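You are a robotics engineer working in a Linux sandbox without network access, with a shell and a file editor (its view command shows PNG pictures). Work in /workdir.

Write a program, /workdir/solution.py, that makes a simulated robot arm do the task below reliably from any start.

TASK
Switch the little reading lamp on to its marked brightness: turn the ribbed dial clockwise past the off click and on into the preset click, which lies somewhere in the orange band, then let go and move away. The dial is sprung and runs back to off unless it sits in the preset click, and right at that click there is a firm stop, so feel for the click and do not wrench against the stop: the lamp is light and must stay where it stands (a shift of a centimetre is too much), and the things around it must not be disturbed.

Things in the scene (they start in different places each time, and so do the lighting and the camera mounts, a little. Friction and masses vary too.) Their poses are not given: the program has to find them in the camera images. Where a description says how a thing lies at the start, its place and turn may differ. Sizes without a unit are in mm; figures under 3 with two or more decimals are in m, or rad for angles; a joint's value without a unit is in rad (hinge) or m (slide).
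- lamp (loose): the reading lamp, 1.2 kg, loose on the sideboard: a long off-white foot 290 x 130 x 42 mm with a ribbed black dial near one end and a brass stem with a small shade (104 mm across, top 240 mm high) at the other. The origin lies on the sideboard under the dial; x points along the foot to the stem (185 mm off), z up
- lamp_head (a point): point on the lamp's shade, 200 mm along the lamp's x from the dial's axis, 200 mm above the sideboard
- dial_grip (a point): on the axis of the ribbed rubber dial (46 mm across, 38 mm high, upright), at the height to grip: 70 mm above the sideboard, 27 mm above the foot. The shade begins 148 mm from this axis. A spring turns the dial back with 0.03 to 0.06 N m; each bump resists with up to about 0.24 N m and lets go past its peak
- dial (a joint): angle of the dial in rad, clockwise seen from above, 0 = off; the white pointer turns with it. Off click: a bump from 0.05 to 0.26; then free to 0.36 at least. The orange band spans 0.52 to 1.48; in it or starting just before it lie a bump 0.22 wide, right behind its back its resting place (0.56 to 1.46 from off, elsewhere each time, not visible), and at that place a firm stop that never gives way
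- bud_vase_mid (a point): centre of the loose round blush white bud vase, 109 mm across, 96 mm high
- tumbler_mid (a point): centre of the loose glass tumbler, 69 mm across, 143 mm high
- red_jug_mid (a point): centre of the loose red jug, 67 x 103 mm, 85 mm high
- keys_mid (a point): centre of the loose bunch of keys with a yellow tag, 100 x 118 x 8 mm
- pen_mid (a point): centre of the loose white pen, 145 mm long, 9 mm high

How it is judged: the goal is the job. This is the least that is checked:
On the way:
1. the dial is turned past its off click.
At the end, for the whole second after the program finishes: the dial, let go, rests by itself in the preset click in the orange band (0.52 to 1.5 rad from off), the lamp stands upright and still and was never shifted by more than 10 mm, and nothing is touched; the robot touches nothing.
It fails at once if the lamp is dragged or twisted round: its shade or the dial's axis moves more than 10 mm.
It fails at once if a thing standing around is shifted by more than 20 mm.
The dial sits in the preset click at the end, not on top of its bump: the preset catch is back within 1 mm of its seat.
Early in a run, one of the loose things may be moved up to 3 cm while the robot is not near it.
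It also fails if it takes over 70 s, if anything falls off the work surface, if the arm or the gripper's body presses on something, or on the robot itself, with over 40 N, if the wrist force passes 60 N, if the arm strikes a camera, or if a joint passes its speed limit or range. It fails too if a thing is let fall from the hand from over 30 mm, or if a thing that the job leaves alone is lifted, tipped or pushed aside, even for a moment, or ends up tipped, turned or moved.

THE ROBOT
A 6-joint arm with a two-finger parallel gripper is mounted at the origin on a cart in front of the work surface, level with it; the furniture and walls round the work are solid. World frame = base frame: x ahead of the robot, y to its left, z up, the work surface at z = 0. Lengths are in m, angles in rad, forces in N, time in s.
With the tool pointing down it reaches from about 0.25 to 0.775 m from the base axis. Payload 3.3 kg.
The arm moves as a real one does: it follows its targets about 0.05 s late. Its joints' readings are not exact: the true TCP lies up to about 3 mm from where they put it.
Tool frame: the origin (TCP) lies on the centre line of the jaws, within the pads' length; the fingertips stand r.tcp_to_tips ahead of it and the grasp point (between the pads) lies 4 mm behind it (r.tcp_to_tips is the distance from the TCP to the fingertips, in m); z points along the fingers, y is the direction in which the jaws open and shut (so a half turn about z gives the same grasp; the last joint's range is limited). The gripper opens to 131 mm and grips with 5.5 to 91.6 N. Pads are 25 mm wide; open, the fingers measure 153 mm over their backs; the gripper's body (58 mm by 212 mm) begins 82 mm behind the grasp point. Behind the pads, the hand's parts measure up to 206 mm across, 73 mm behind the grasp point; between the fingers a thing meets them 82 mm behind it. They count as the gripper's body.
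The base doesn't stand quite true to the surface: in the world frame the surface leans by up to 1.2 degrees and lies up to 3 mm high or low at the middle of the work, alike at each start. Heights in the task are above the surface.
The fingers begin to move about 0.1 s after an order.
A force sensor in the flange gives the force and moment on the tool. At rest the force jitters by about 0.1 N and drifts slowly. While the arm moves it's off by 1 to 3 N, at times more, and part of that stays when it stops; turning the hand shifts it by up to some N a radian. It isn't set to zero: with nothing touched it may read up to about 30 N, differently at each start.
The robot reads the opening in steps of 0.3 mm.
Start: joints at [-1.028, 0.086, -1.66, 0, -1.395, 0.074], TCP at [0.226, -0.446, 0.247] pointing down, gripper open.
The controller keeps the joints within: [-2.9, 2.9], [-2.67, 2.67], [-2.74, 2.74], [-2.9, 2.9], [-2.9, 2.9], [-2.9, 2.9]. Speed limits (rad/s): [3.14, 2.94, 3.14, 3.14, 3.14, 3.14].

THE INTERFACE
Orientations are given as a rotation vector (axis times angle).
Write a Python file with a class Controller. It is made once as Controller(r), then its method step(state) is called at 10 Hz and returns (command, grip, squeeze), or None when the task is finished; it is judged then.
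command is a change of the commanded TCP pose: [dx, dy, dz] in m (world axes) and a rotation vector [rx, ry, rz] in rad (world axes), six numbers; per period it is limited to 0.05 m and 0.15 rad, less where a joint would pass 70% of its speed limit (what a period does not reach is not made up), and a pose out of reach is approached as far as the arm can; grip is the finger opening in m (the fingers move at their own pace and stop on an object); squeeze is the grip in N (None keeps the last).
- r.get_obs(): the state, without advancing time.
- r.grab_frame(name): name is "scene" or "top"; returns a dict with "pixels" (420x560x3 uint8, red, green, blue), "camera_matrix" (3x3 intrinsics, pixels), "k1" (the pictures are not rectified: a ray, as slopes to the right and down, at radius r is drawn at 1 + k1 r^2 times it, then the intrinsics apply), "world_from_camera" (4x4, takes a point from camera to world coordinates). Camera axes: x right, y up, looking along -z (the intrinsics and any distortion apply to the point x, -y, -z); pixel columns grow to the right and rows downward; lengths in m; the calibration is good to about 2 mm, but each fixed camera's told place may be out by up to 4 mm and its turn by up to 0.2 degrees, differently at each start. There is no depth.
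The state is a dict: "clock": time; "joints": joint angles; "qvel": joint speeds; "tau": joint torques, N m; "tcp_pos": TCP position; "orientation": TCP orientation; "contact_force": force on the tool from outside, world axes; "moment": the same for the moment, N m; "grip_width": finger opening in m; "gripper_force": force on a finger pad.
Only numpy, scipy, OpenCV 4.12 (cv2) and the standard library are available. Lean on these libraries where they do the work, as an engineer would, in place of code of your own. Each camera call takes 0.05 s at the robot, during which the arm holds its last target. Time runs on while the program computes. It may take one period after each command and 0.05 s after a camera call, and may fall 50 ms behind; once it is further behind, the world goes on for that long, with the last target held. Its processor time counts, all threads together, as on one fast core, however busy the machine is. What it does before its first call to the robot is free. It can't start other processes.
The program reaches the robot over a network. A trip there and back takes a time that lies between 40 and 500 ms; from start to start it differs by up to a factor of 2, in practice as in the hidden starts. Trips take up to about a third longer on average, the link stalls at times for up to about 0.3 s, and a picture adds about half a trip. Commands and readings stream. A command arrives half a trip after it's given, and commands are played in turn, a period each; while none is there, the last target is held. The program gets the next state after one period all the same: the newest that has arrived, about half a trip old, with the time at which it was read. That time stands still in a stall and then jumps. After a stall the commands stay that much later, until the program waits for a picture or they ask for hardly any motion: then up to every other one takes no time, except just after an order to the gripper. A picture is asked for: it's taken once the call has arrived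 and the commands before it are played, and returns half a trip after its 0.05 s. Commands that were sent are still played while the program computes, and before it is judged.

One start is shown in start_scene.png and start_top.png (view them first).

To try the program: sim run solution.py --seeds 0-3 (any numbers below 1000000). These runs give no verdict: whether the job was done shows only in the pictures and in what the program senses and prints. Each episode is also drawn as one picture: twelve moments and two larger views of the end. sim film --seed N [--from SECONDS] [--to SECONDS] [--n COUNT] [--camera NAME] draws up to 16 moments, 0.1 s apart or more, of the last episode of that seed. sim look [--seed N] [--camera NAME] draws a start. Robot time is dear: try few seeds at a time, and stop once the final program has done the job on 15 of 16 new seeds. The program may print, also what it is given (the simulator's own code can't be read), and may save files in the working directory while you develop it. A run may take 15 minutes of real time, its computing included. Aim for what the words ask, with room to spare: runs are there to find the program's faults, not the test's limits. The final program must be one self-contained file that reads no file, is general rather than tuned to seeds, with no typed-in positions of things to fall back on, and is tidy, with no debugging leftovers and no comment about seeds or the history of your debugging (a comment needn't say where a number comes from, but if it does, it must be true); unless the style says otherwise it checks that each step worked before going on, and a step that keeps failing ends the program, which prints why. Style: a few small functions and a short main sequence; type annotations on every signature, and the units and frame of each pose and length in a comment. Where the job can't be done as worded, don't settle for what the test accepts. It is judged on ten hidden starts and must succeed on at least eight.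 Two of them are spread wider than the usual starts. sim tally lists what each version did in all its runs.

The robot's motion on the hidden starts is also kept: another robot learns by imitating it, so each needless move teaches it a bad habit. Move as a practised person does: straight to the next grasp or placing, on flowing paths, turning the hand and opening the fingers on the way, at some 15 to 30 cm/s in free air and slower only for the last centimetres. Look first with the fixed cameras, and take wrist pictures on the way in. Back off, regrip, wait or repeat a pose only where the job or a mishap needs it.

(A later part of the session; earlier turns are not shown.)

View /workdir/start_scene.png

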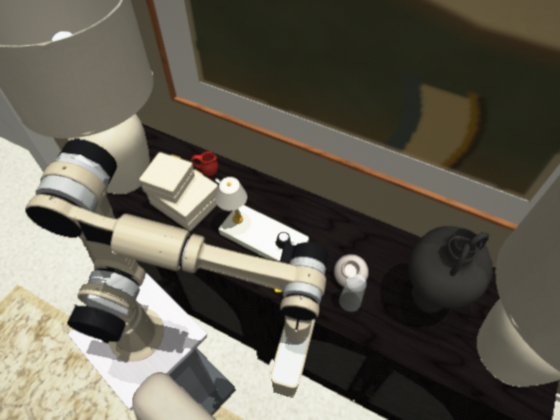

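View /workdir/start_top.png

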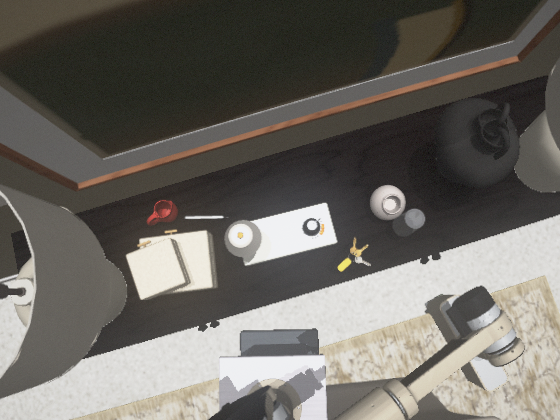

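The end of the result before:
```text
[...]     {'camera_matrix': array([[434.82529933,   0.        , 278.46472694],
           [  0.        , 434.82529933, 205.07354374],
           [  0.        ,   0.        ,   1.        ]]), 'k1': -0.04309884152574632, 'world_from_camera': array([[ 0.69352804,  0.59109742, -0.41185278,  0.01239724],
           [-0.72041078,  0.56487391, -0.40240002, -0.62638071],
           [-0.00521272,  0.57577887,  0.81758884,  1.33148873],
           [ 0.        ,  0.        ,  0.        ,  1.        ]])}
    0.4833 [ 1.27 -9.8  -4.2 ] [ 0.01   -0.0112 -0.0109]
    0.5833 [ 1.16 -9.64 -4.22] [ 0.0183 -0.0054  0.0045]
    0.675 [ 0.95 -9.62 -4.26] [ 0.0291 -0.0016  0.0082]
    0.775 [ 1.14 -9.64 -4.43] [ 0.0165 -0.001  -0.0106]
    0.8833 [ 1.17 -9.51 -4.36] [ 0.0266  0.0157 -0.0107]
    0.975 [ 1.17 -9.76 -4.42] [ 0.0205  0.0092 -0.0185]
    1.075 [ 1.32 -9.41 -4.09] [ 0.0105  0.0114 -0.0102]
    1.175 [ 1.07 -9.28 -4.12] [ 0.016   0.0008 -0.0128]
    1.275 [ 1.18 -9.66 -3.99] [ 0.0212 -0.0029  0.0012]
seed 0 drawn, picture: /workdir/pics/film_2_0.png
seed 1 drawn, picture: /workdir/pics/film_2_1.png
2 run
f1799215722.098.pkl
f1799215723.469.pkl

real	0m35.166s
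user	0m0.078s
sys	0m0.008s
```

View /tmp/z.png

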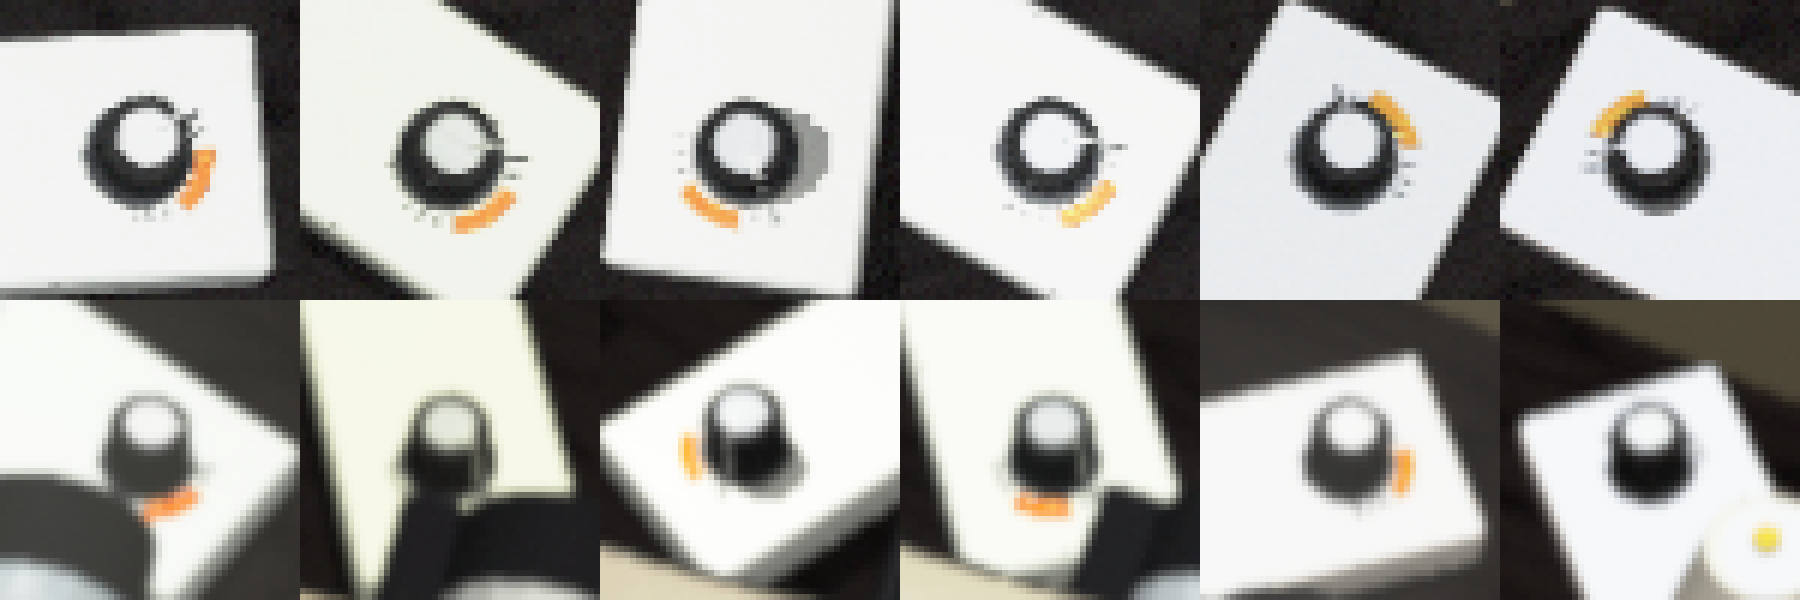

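```bash
cd /workdir; cat > /tmp/v.py <<'E'
import cv2,numpy as np,pickle,glob
def project(f,P):
    T=np.linalg.inv(f['world_from_camera']); c=(P@T[:3,:3].T+T[:3,3])*[1,-1,-1]
    s=c[...,:2]/c[...,2:]; s=s*(1+f['k1']*(s**2).sum(-1,keepdims=True)); K=f['camera_matrix']
    return s*[K[0,0],K[1,1]]+K[:2,2]
def ortho(f,c,h,res,z):
    a=np.arange(-h,h+1e-9,res); X,Y=np.meshgrid(c[0]-a,c[1]-a,indexing='ij')
    uv=project(f,np.stack([X,Y,0*X+z],-1)).astype(np.float32)
    return cv2.remap(f['pixels'],uv[...,0],uv[...,1],cv2.INTER_CUBIC)
if __name__=='__main__':
  rows=[]
  for fn in sorted(glob.glob('data/f*.pkl')):
    d=pickle.load(open(fn,'rb'))
    rows.append(np.hstack([ortho(d[c],(0.58,-0.07),0.25,0.0007,0.042) for c in('top','scene')]))
  cv2.imwrite('/tmp/o.png',np.vstack(rows)[...,::-1])
E
python3 /tmp/v.py
```

View /tmp/o.png

View /workdir/pics/film_2_0.png

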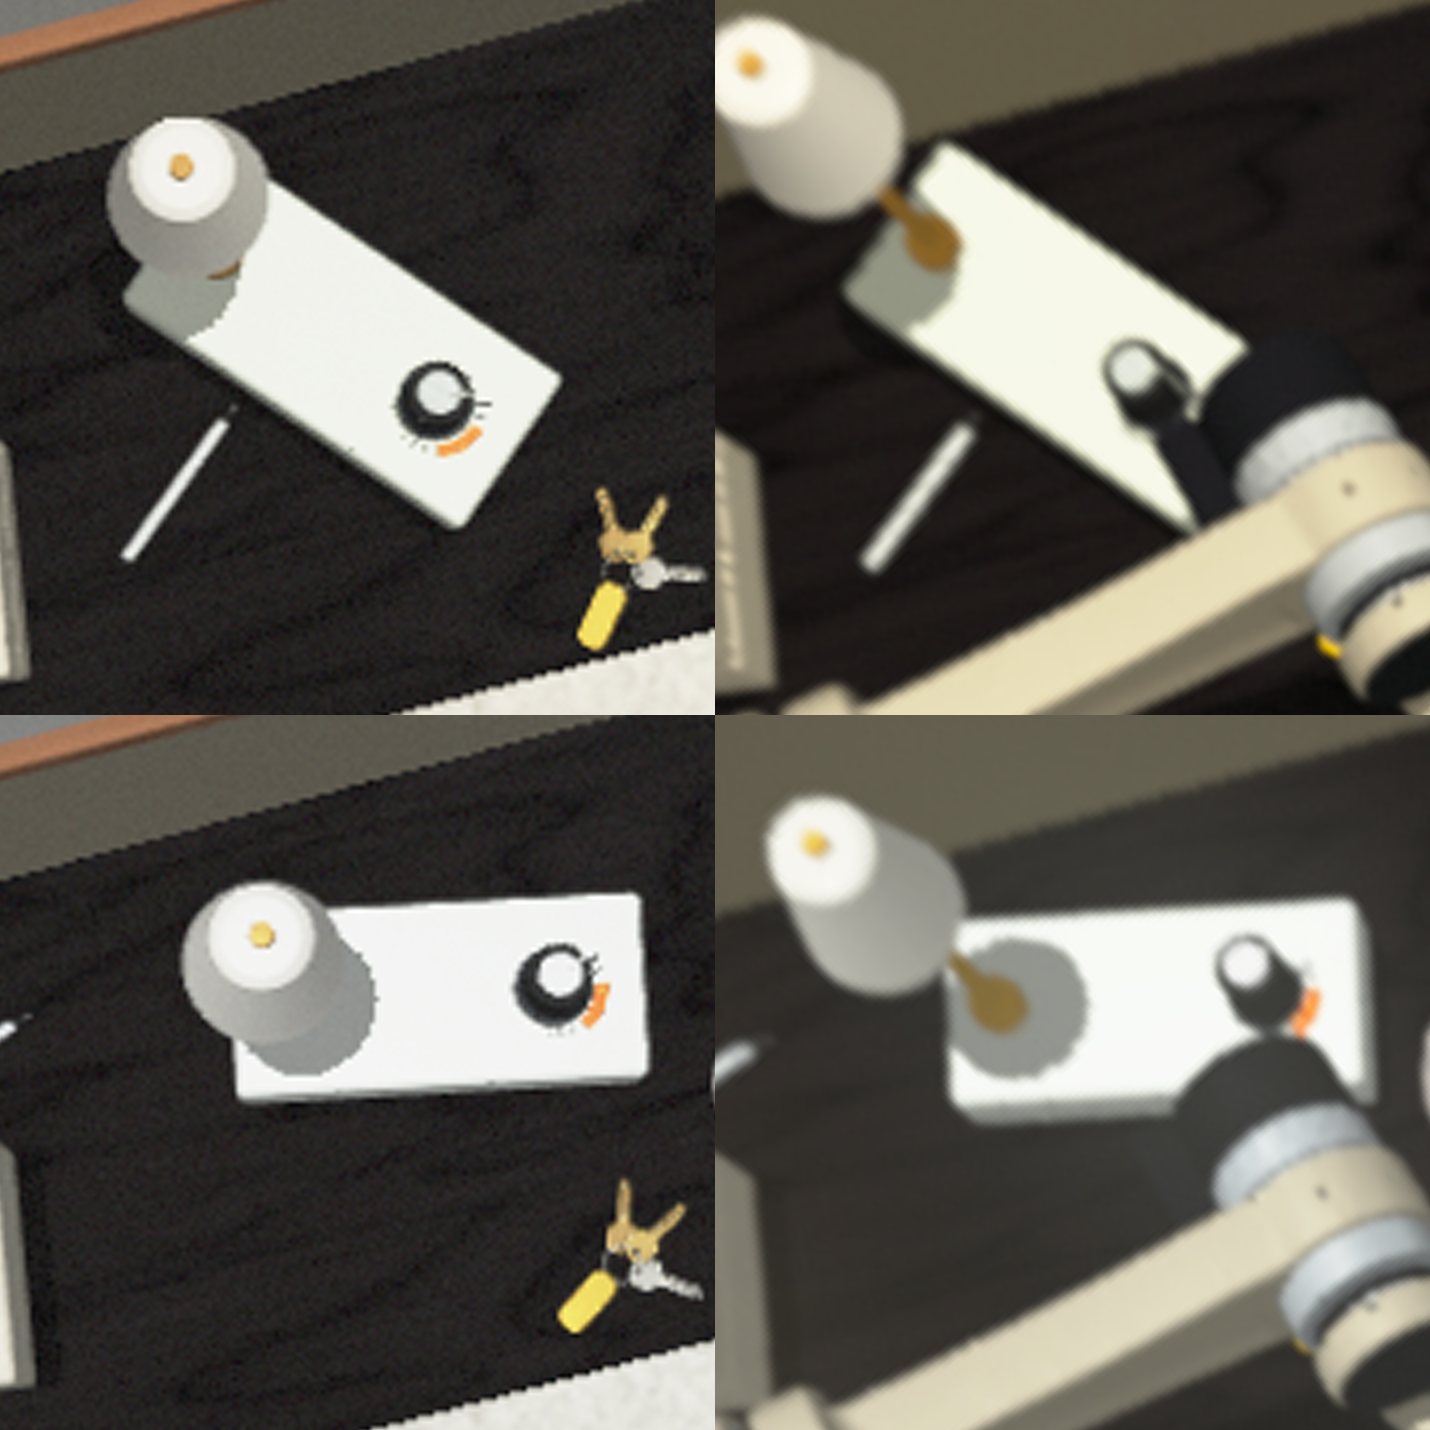

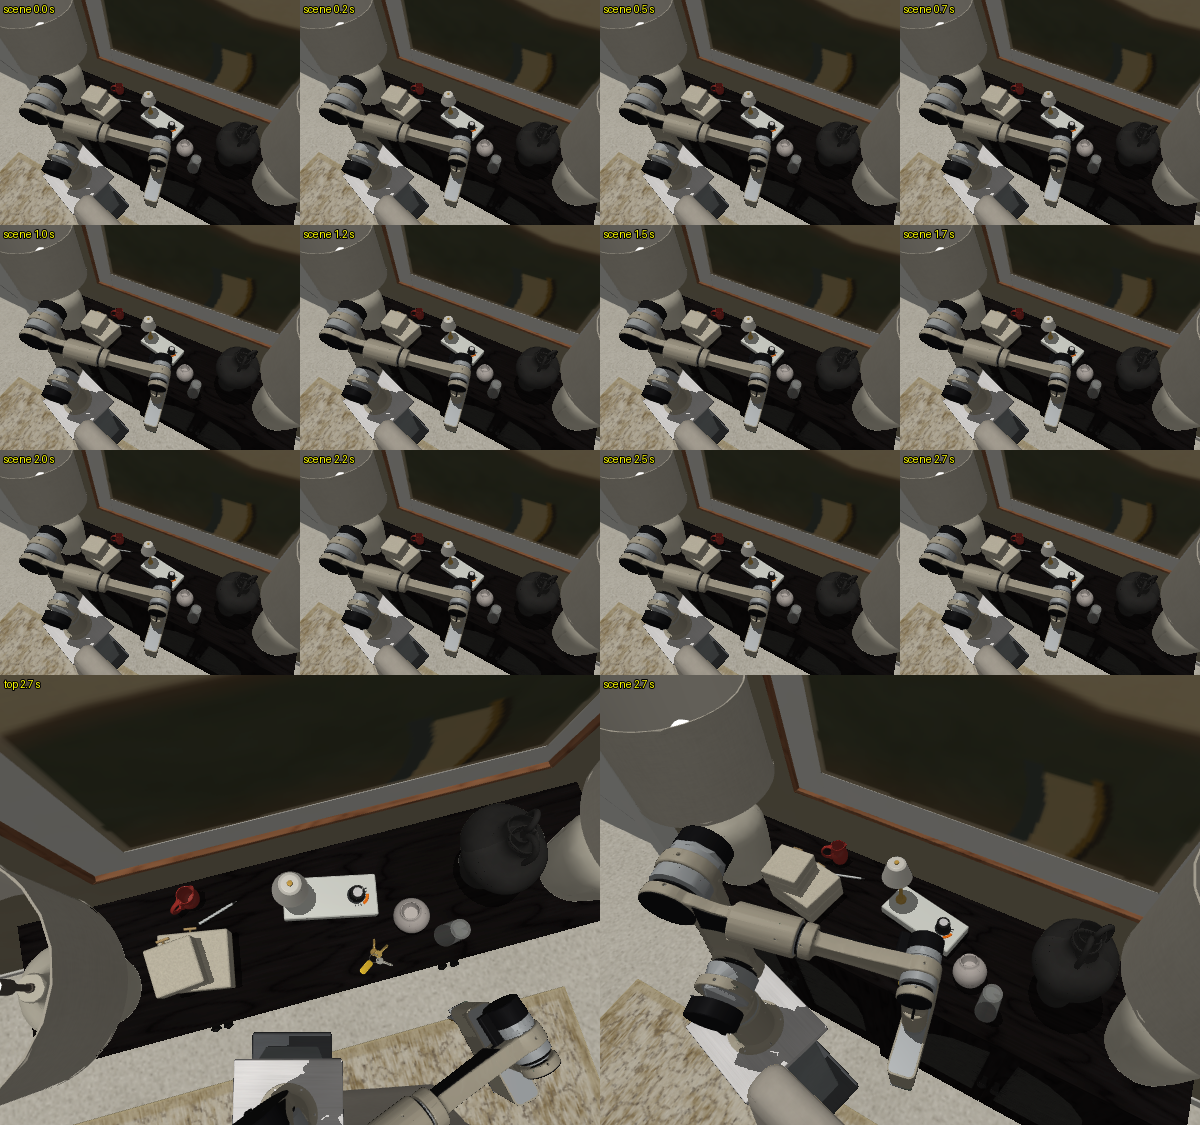

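```bash
cd /workdir; cat > vis.py <<'E'
import cv2,numpy as np
FOOT_Z=0.042; DIAL_TOP=0.081
def project(f,P):
    T=np.linalg.inv(f['world_from_camera']); c=(P@T[:3,:3].T+T[:3,3])*[1,-1,-1]
    s=c[...,:2]/c[...,2:]; s=s*(1+f['k1']*(s**2).sum(-1,keepdims=True)); K=f['camera_matrix']
    return s*[K[0,0],K[1,1]]+K[:2,2]
def plan_view(f,c,half,res,z):
    n=round(half/res); a=np.arange(-n,n+1)*res
    X,Y=np.meshgrid(c[0]+a,c[1]+a,indexing='ij')
    uv=project(f,np.stack([X,Y,0*X+z],-1)).astype(np.float32)
    return cv2.remap(f['pixels'],uv[...,0],uv[...,1],cv2.INTER_LINEAR)
def template(f,c,res):
    eye=f['world_from_camera'][:3,3]
    lean=(eye[:2]-c)/(eye[2]-DIAL_TOP)*(DIAL_TOP-FOOT_Z)
    n=round(0.05/res); a=np.arange(-n,n+1)*res
    p=np.stack(np.meshgrid(a,a,indexing='ij'),-1)
    t=np.clip(p@lean/(lean@lean),0,1)[...,None]
    body=np.linalg.norm(p-t*lean,axis=-1)-0.023
    skirt=np.linalg.norm(p-0.95*lean,axis=-1)-0.028
    d=np.minimum(body,skirt)
    dark=np.clip(0.5-np.maximum(d,0.016-np.linalg.norm(p,axis=-1))/res,0,1)
    return cv2.GaussianBlur(1-dark,(0,0),0.002/res).astype(np.float32),(d<0.007).astype(np.float32)
def match(f,c,half,res):
    T,M=template(f,c,res)
    g=plan_view(f,c,half+0.05,res,DIAL_TOP).max(-1).astype(np.float32)
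    s=np.nan_to_num(cv2.matchTemplate(g,T,cv2.TM_CCOEFF_NORMED,mask=M),nan=0,posinf=0,neginf=0)
    ij=np.array(np.unravel_index(s.argmax(),s.shape))
    return c+(ij-(len(s)-1)/2)*res,s.max(),s
def lamp_yaw(f,c):
    g=plan_view(f,c,0.26,0.002,FOOT_Z).max(-1)
    best=[]
    ang=np.radians(np.arange(360))
    u,v=np.meshgrid(np.arange(-0.054,0.2,0.004),np.arange(-0.06,0.061,0.004))
    for a in ang:
        i=np.rint(130+(u*np.cos(a)-v*np.sin(a))/0.002).astype(int);j=np.rint(130+(u*np.sin(a)+v*np.cos(a))/0.002).astype(int)
        best.append(np.minimum(g[i,j],120).mean())
    return ang[np.argmax(best)],max(best)
def find(f):
    c,s,S=match(f,np.array([0.55,0.0]),0.35,0.002)
    c,s2,_=match(f,c,0.006,0.0005)
    return c,s,s2,S
if __name__=='__main__':
    import pickle,glob,time
    from scipy.ndimage import maximum_filter
    D=[pickle.load(open(fn,'rb')) for fn in sorted(glob.glob('data/f*.pkl'))]
    for d in D:
        c,s,s2,S=find(d['top']); print(c,s,s2,match(d['top2'],c,0.006,0.0005)[:2],match(d['scene'],c,0.02,0.0005)[:2])
    for fn in [f'pics/look_{1+2*i}.png' for i in range(6)]+['start_top.png']:
        f=dict(D[1]['top'],pixels=cv2.imread(fn)[...,::-1].copy())
        t=time.process_time();c,s,s2,S=find(f);y=lamp_yaw(f,c)
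        print(c,s,s2,np.sort(S[S==maximum_filter(S,21)])[-3:],np.degrees(y[0]),y[1],time.process_time()-t)
E
python3 vis.py
```

```text
[ 0.5495 -0.1245] 0.8673682 0.9137421 (array([ 0.5495, -0.1245]), np.float32(0.9143595)) (array([ 0.5545, -0.127 ]), np.float32(0.7460826))
[ 0.64  -0.207] 0.8695012 0.9356647 (array([ 0.64 , -0.207]), np.float32(0.93486196)) (array([ 0.636, -0.205]), np.float32(0.86829704))
[ 0.64  -0.207] 0.8694664 0.935568 [0.43561426 0.47774163 0.8694664 ] 93.0 117.5055443548387 0.3108487370000006
[ 0.583  -0.1055] 0.88424927 0.92239374 [0.43288484 0.48124063 0.88424927] 56.0 117.58870967741936 0.47907922400000036
[ 0.5155 -0.0085] 0.86838883 0.8661676 [0.44262156 0.4859753  0.86838883] 353.0 117.74395161290323 0.3966070789999998
[ 0.534  -0.0805] 0.8477311 0.86049694 [0.4875112  0.49592403 0.8477311 ] 61.0 118.53225806451613 0.3332155830000003
[ 0.651 -0.131] 0.89466786 0.92214215 [0.47133848 0.49524954 0.89466786] 152.0 117.37298387096774 0.33567695799999964
[0.6435 0.0605] 0.8884497 0.8914225 [0.44193038 0.47321934 0.8884497 ] 243.0 117.77721774193549 0.46288466299999964
[ 0.5585 -0.1335] 0.89190906 0.9088357 [0.44030783 0.4960607  0.89190906] 105.00000000000001 119.07056451612904 0.3262343769999996
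```

```bash
cd /workdir; (sed '/^if __name__/,$d' vis.py; cat <<'E'
import pickle,time
from scipy.spatial.transform import Rotation as R
def yaw_of(st):
    x=R.from_rotvec(st['orientation']).as_matrix()[:,0]; return np.arctan2(x[1],x[0])
class Controller:
    def __init__(s,r):
        s.r=r; s.log=[]; s.fr=[]; s.g=s.main(); s.w=0.131; s.sq=8.; s.ph=''
    def pic(s,n):
        f=s.r.grab_frame(n); s.fr.append((s.ph,n,f,s.r.get_obs())); return f
    def step(s,st):
        s.st=st
        c=next(s.g,None)
        if c is None:
            pickle.dump((s.log,s.fr),open('/workdir/data/p%.0f.pkl'%(s.c[0]*1e4),'wb')); return None
        s.p=s.p+c
        s.log.append(dict(st,ph=s.ph,cmd=s.p.copy(),w=s.w))
        return np.r_[c[:3],0,0,c[3]],s.w,s.sq
    def go(s,pts,T):
        from scipy.interpolate import BPoly
        B=BPoly(np.array([s.p]+pts)[:,None,:],[0,1]); n=int(T*10)
        for k in range(1,n+1):
            u=k/n; yield B(u*u*(3-2*u))-s.p
    def wait(s,n):
        for _ in range(n): yield np.zeros(4)
    def main(s):
        s.p=np.r_[s.st['tcp_pos'],yaw_of(s.st)]
        s.ph='start'; f=s.pic('top'); c=s.c=find(f)[0]; print('dial',c)
        Y=np.radians(48); s.w=0.08; s.ph='move'
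        yield from s.go([np.r_[s.p[:2],0.33,s.p[3]],np.r_[c,0.36,Y],np.r_[c,0.3,Y],np.r_[c,0.16,Y]],3)
        yield from s.wait(3); s.ph='h160'; s.pic('scene'); s.pic('top')
        yield from s.go([np.r_[c,0.105,Y]],0.8)
        yield from s.wait(3); s.ph='h105'; f=s.pic('scene'); s.pic('top')
        c2,sc,_=match(f,c,0.04,0.001); print('scene',c2,sc)
        if sc>0.7: c=(c+c2)/2
        yield from s.go([np.r_[c,0.068,Y]],0.8)
        yield from s.wait(3); s.ph='h68'; s.pic('scene')
        yield from s.wait(5); s.ph='close'
        for w in np.arange(0.066,0.040,-0.001):
            s.w=w; yield np.zeros(4)
        s.w=0.03
        yield from s.wait(5); s.ph='closed'; s.pic('scene')
        m0=np.mean([l['moment'][2] for l in s.log[-3:]]); s.ph='turn'
        for k in range(130):
            yield np.array([0,0,0,-0.0135])
            if s.st['moment'][2]-m0>0.38: break
        s.ph='hold'; yield from s.wait(5); s.pic('scene')
        s.w=0.08; s.ph='open'; yield from s.wait(8); s.pic('scene'); s.ph='away'
        yield from s.go([np.r_[c,0.3,s.p[3]],np.r_[c,0.36,s.p[3]],np.r_[0.3,-0.4,0.3,s.p[3]]],3)
        yield from s.wait(3); s.ph='end'; f=s.pic('top'); s.pic('scene')
        print('end',find(f)[0]-s.c)
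E
) > proto.py; sim run proto.py --seeds 0-1; ls data
```

```text
seed 0: ran (28.14 s, 0.39 s of it while the program computed)
  peaks (forces smoothed over 0.04 s; joint_speed as a share of its limit): {'wrist_N': 9.26, 'joint_speed': 0.3}
  printed:
    dial [ 0.64  -0.207]
    scene [ 0.635 -0.207] 0.8209049
    end [-0.0005 -0.003 ]
seed 1: ran (30.09 s, 0.27 s of it while the program computed)
  peaks (forces smoothed over 0.04 s; joint_speed as a share of its limit): {'wrist_N': 9.02, 'joint_speed': 0.26}
  printed:
    dial [ 0.5495 -0.1245]
    scene [ 0.5545 -0.1275] 0.70871097
    end [-0.0025  0.003 ]
seed 0 drawn, picture: /workdir/pics/film_4_0.png
seed 1 drawn, picture: /workdir/pics/film_4_1.png
2 run
f1799215722.098.pkl
f1799215723.469.pkl
p5495.pkl
p6400.pkl
```

```bash
cd /workdir; python3 -c "import matplotlib" ; cat > /tmp/pl.py <<'E'
import cv2,numpy as np,pickle,sys
sys.path.insert(0,'/workdir')
from vis import *
from scipy.spatial.transform import Rotation as R
def panel(x,ys,title,W=900,H=260):
    im=np.full((H,W,3),255,np.uint8); ys=np.array(ys,float); lo,hi=ys.min(),ys.max(); hi+=1e-9
    st=10**np.floor(np.log10((hi-lo)/2)); 
    if (hi-lo)/st>10: st*=2
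    Y=lambda y:(H-20-(y-lo)/(hi-lo)*(H-35)); X=lambda v:50+(v-x.min())/(np.ptp(x)+1e-9)*(W-60)
    for g in np.arange(np.ceil(lo/st)*st,hi,st):
        cv2.line(im,(50,int(Y(g))),(W,int(Y(g))),(220,)*3); cv2.putText(im,'%.3g'%round(g,6),(0,int(Y(g))+4),0,0.4,(0,0,0))
    sx=10**np.floor(np.log10(np.ptp(x)/2.5))
    for g in np.arange(np.ceil(x.min()/sx)*sx,x.max(),sx):
        cv2.line(im,(int(X(g)),0),(int(X(g)),H-20),(220,)*3); cv2.putText(im,'%.3g'%round(g,6),(int(X(g))-8,H-5),0,0.35,(0,0,0))
    for y,c in zip(ys,[(0,0,220),(0,150,0),(220,0,0),(0,0,0)]):
        cv2.polylines(im,[np.c_[X(x),Y(y)].astype(np.int32)],False,c,1,cv2.LINE_AA)
    cv2.putText(im,title,(60,12),0,0.5,(0,0,0)); return im
if __name__=='__main__':
  cols=[];rows=[]
  for fn in sys.argv[1:]:
    log,fr=pickle.load(open(fn,'rb'))
    A=lambda k:np.array([l[k] for l in log]); t=A('clock'); ph=A('ph')
    print([(p,round(t[ph==p][0],1)) for p in dict.fromkeys(ph)])
    i0=np.where(ph=='close')[0][0]; Rm=R.from_rotvec(A('orientation')).as_matrix(); yaw=np.unwrap(np.arctan2(Rm[:,1,0],Rm[:,0,0]))
    F=A('contact_force')-A('contact_force')[i0-3:i0].mean(0); M=A('moment')-A('moment')[i0-3:i0].mean(0)
    Ft=np.einsum('nji,nj->ni',Rm,F)
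    cols.append(np.vstack([panel(t,F.T,'F world'),panel(t,M.T[:2],'Mxy'),panel(t,[M[:,2],(yaw[i0]-yaw).clip(0)/4],'Mz, angle/4'),panel(t,[A('grip_width').clip(0,.08)*1e3,A('gripper_force'),A('w').clip(0,.08)*1e3],'w,f'),panel(t,((A('tcp_pos')-A('cmd')[:,:3]).clip(-.003,.003)*1e3).T,'err')]))
    ims=[]
    c=log[i0]['tcp_pos']
    for p,n,f,o in fr:
        if n=='scene':
            u,v=project(f,c+[0,0,0.04]).astype(int); im=cv2.resize(f['pixels'][v-50:v+40,u-45:u+45,::-1],None,fx=5,fy=5,interpolation=cv2.INTER_CUBIC); cv2.putText(im,p,(5,20),0,0.7,(0,0,255)); ims.append(im)
    ims=(ims+[ims[0]*0]*8)[:8]; rows+=[np.hstack(ims[:4]),np.hstack(ims[4:])]
  cv2.imwrite('/tmp/p.png',np.hstack(cols)); cv2.imwrite('/tmp/q.png',np.vstack(rows))
E
python3 /tmp/pl.py data/p6400.pkl data/p5495.pkl
```

View /tmp/p.png

View /tmp/q.png

View /workdir/pics/film_4_0.png

```text
[(np.str_('move'), np.float64(0.0)), (np.str_('h160'), np.float64(3.7)), (np.str_('h105'), np.float64(5.1)), (np.str_('h68'), np.float64(6.6)), (np.str_('close'), np.float64(7.3)), (np.str_('turn'), np.float64(10.4)), (np.str_('hold'), np.float64(21.3)), (np.str_('open'), np.float64(21.8)), (np.str_('away'), np.float64(22.8))]
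[(np.str_('move'), np.float64(0.0)), (np.str_('h160'), np.float64(3.6)), (np.str_('h105'), np.float64(5.1)), (np.str_('h68'), np.float64(6.5)), (np.str_('close'), np.float64(7.2)), (np.str_('turn'), np.float64(10.3)), (np.str_('hold'), np.float64(23.3)), (np.str_('open'), np.float64(23.8)), (np.str_('away'), np.float64(24.8))]
Traceback (most recent call last):
  File "<string>", line 1, in <module>
    import matplotlib
ModuleNotFoundError: No module named 'matplotlib'
```

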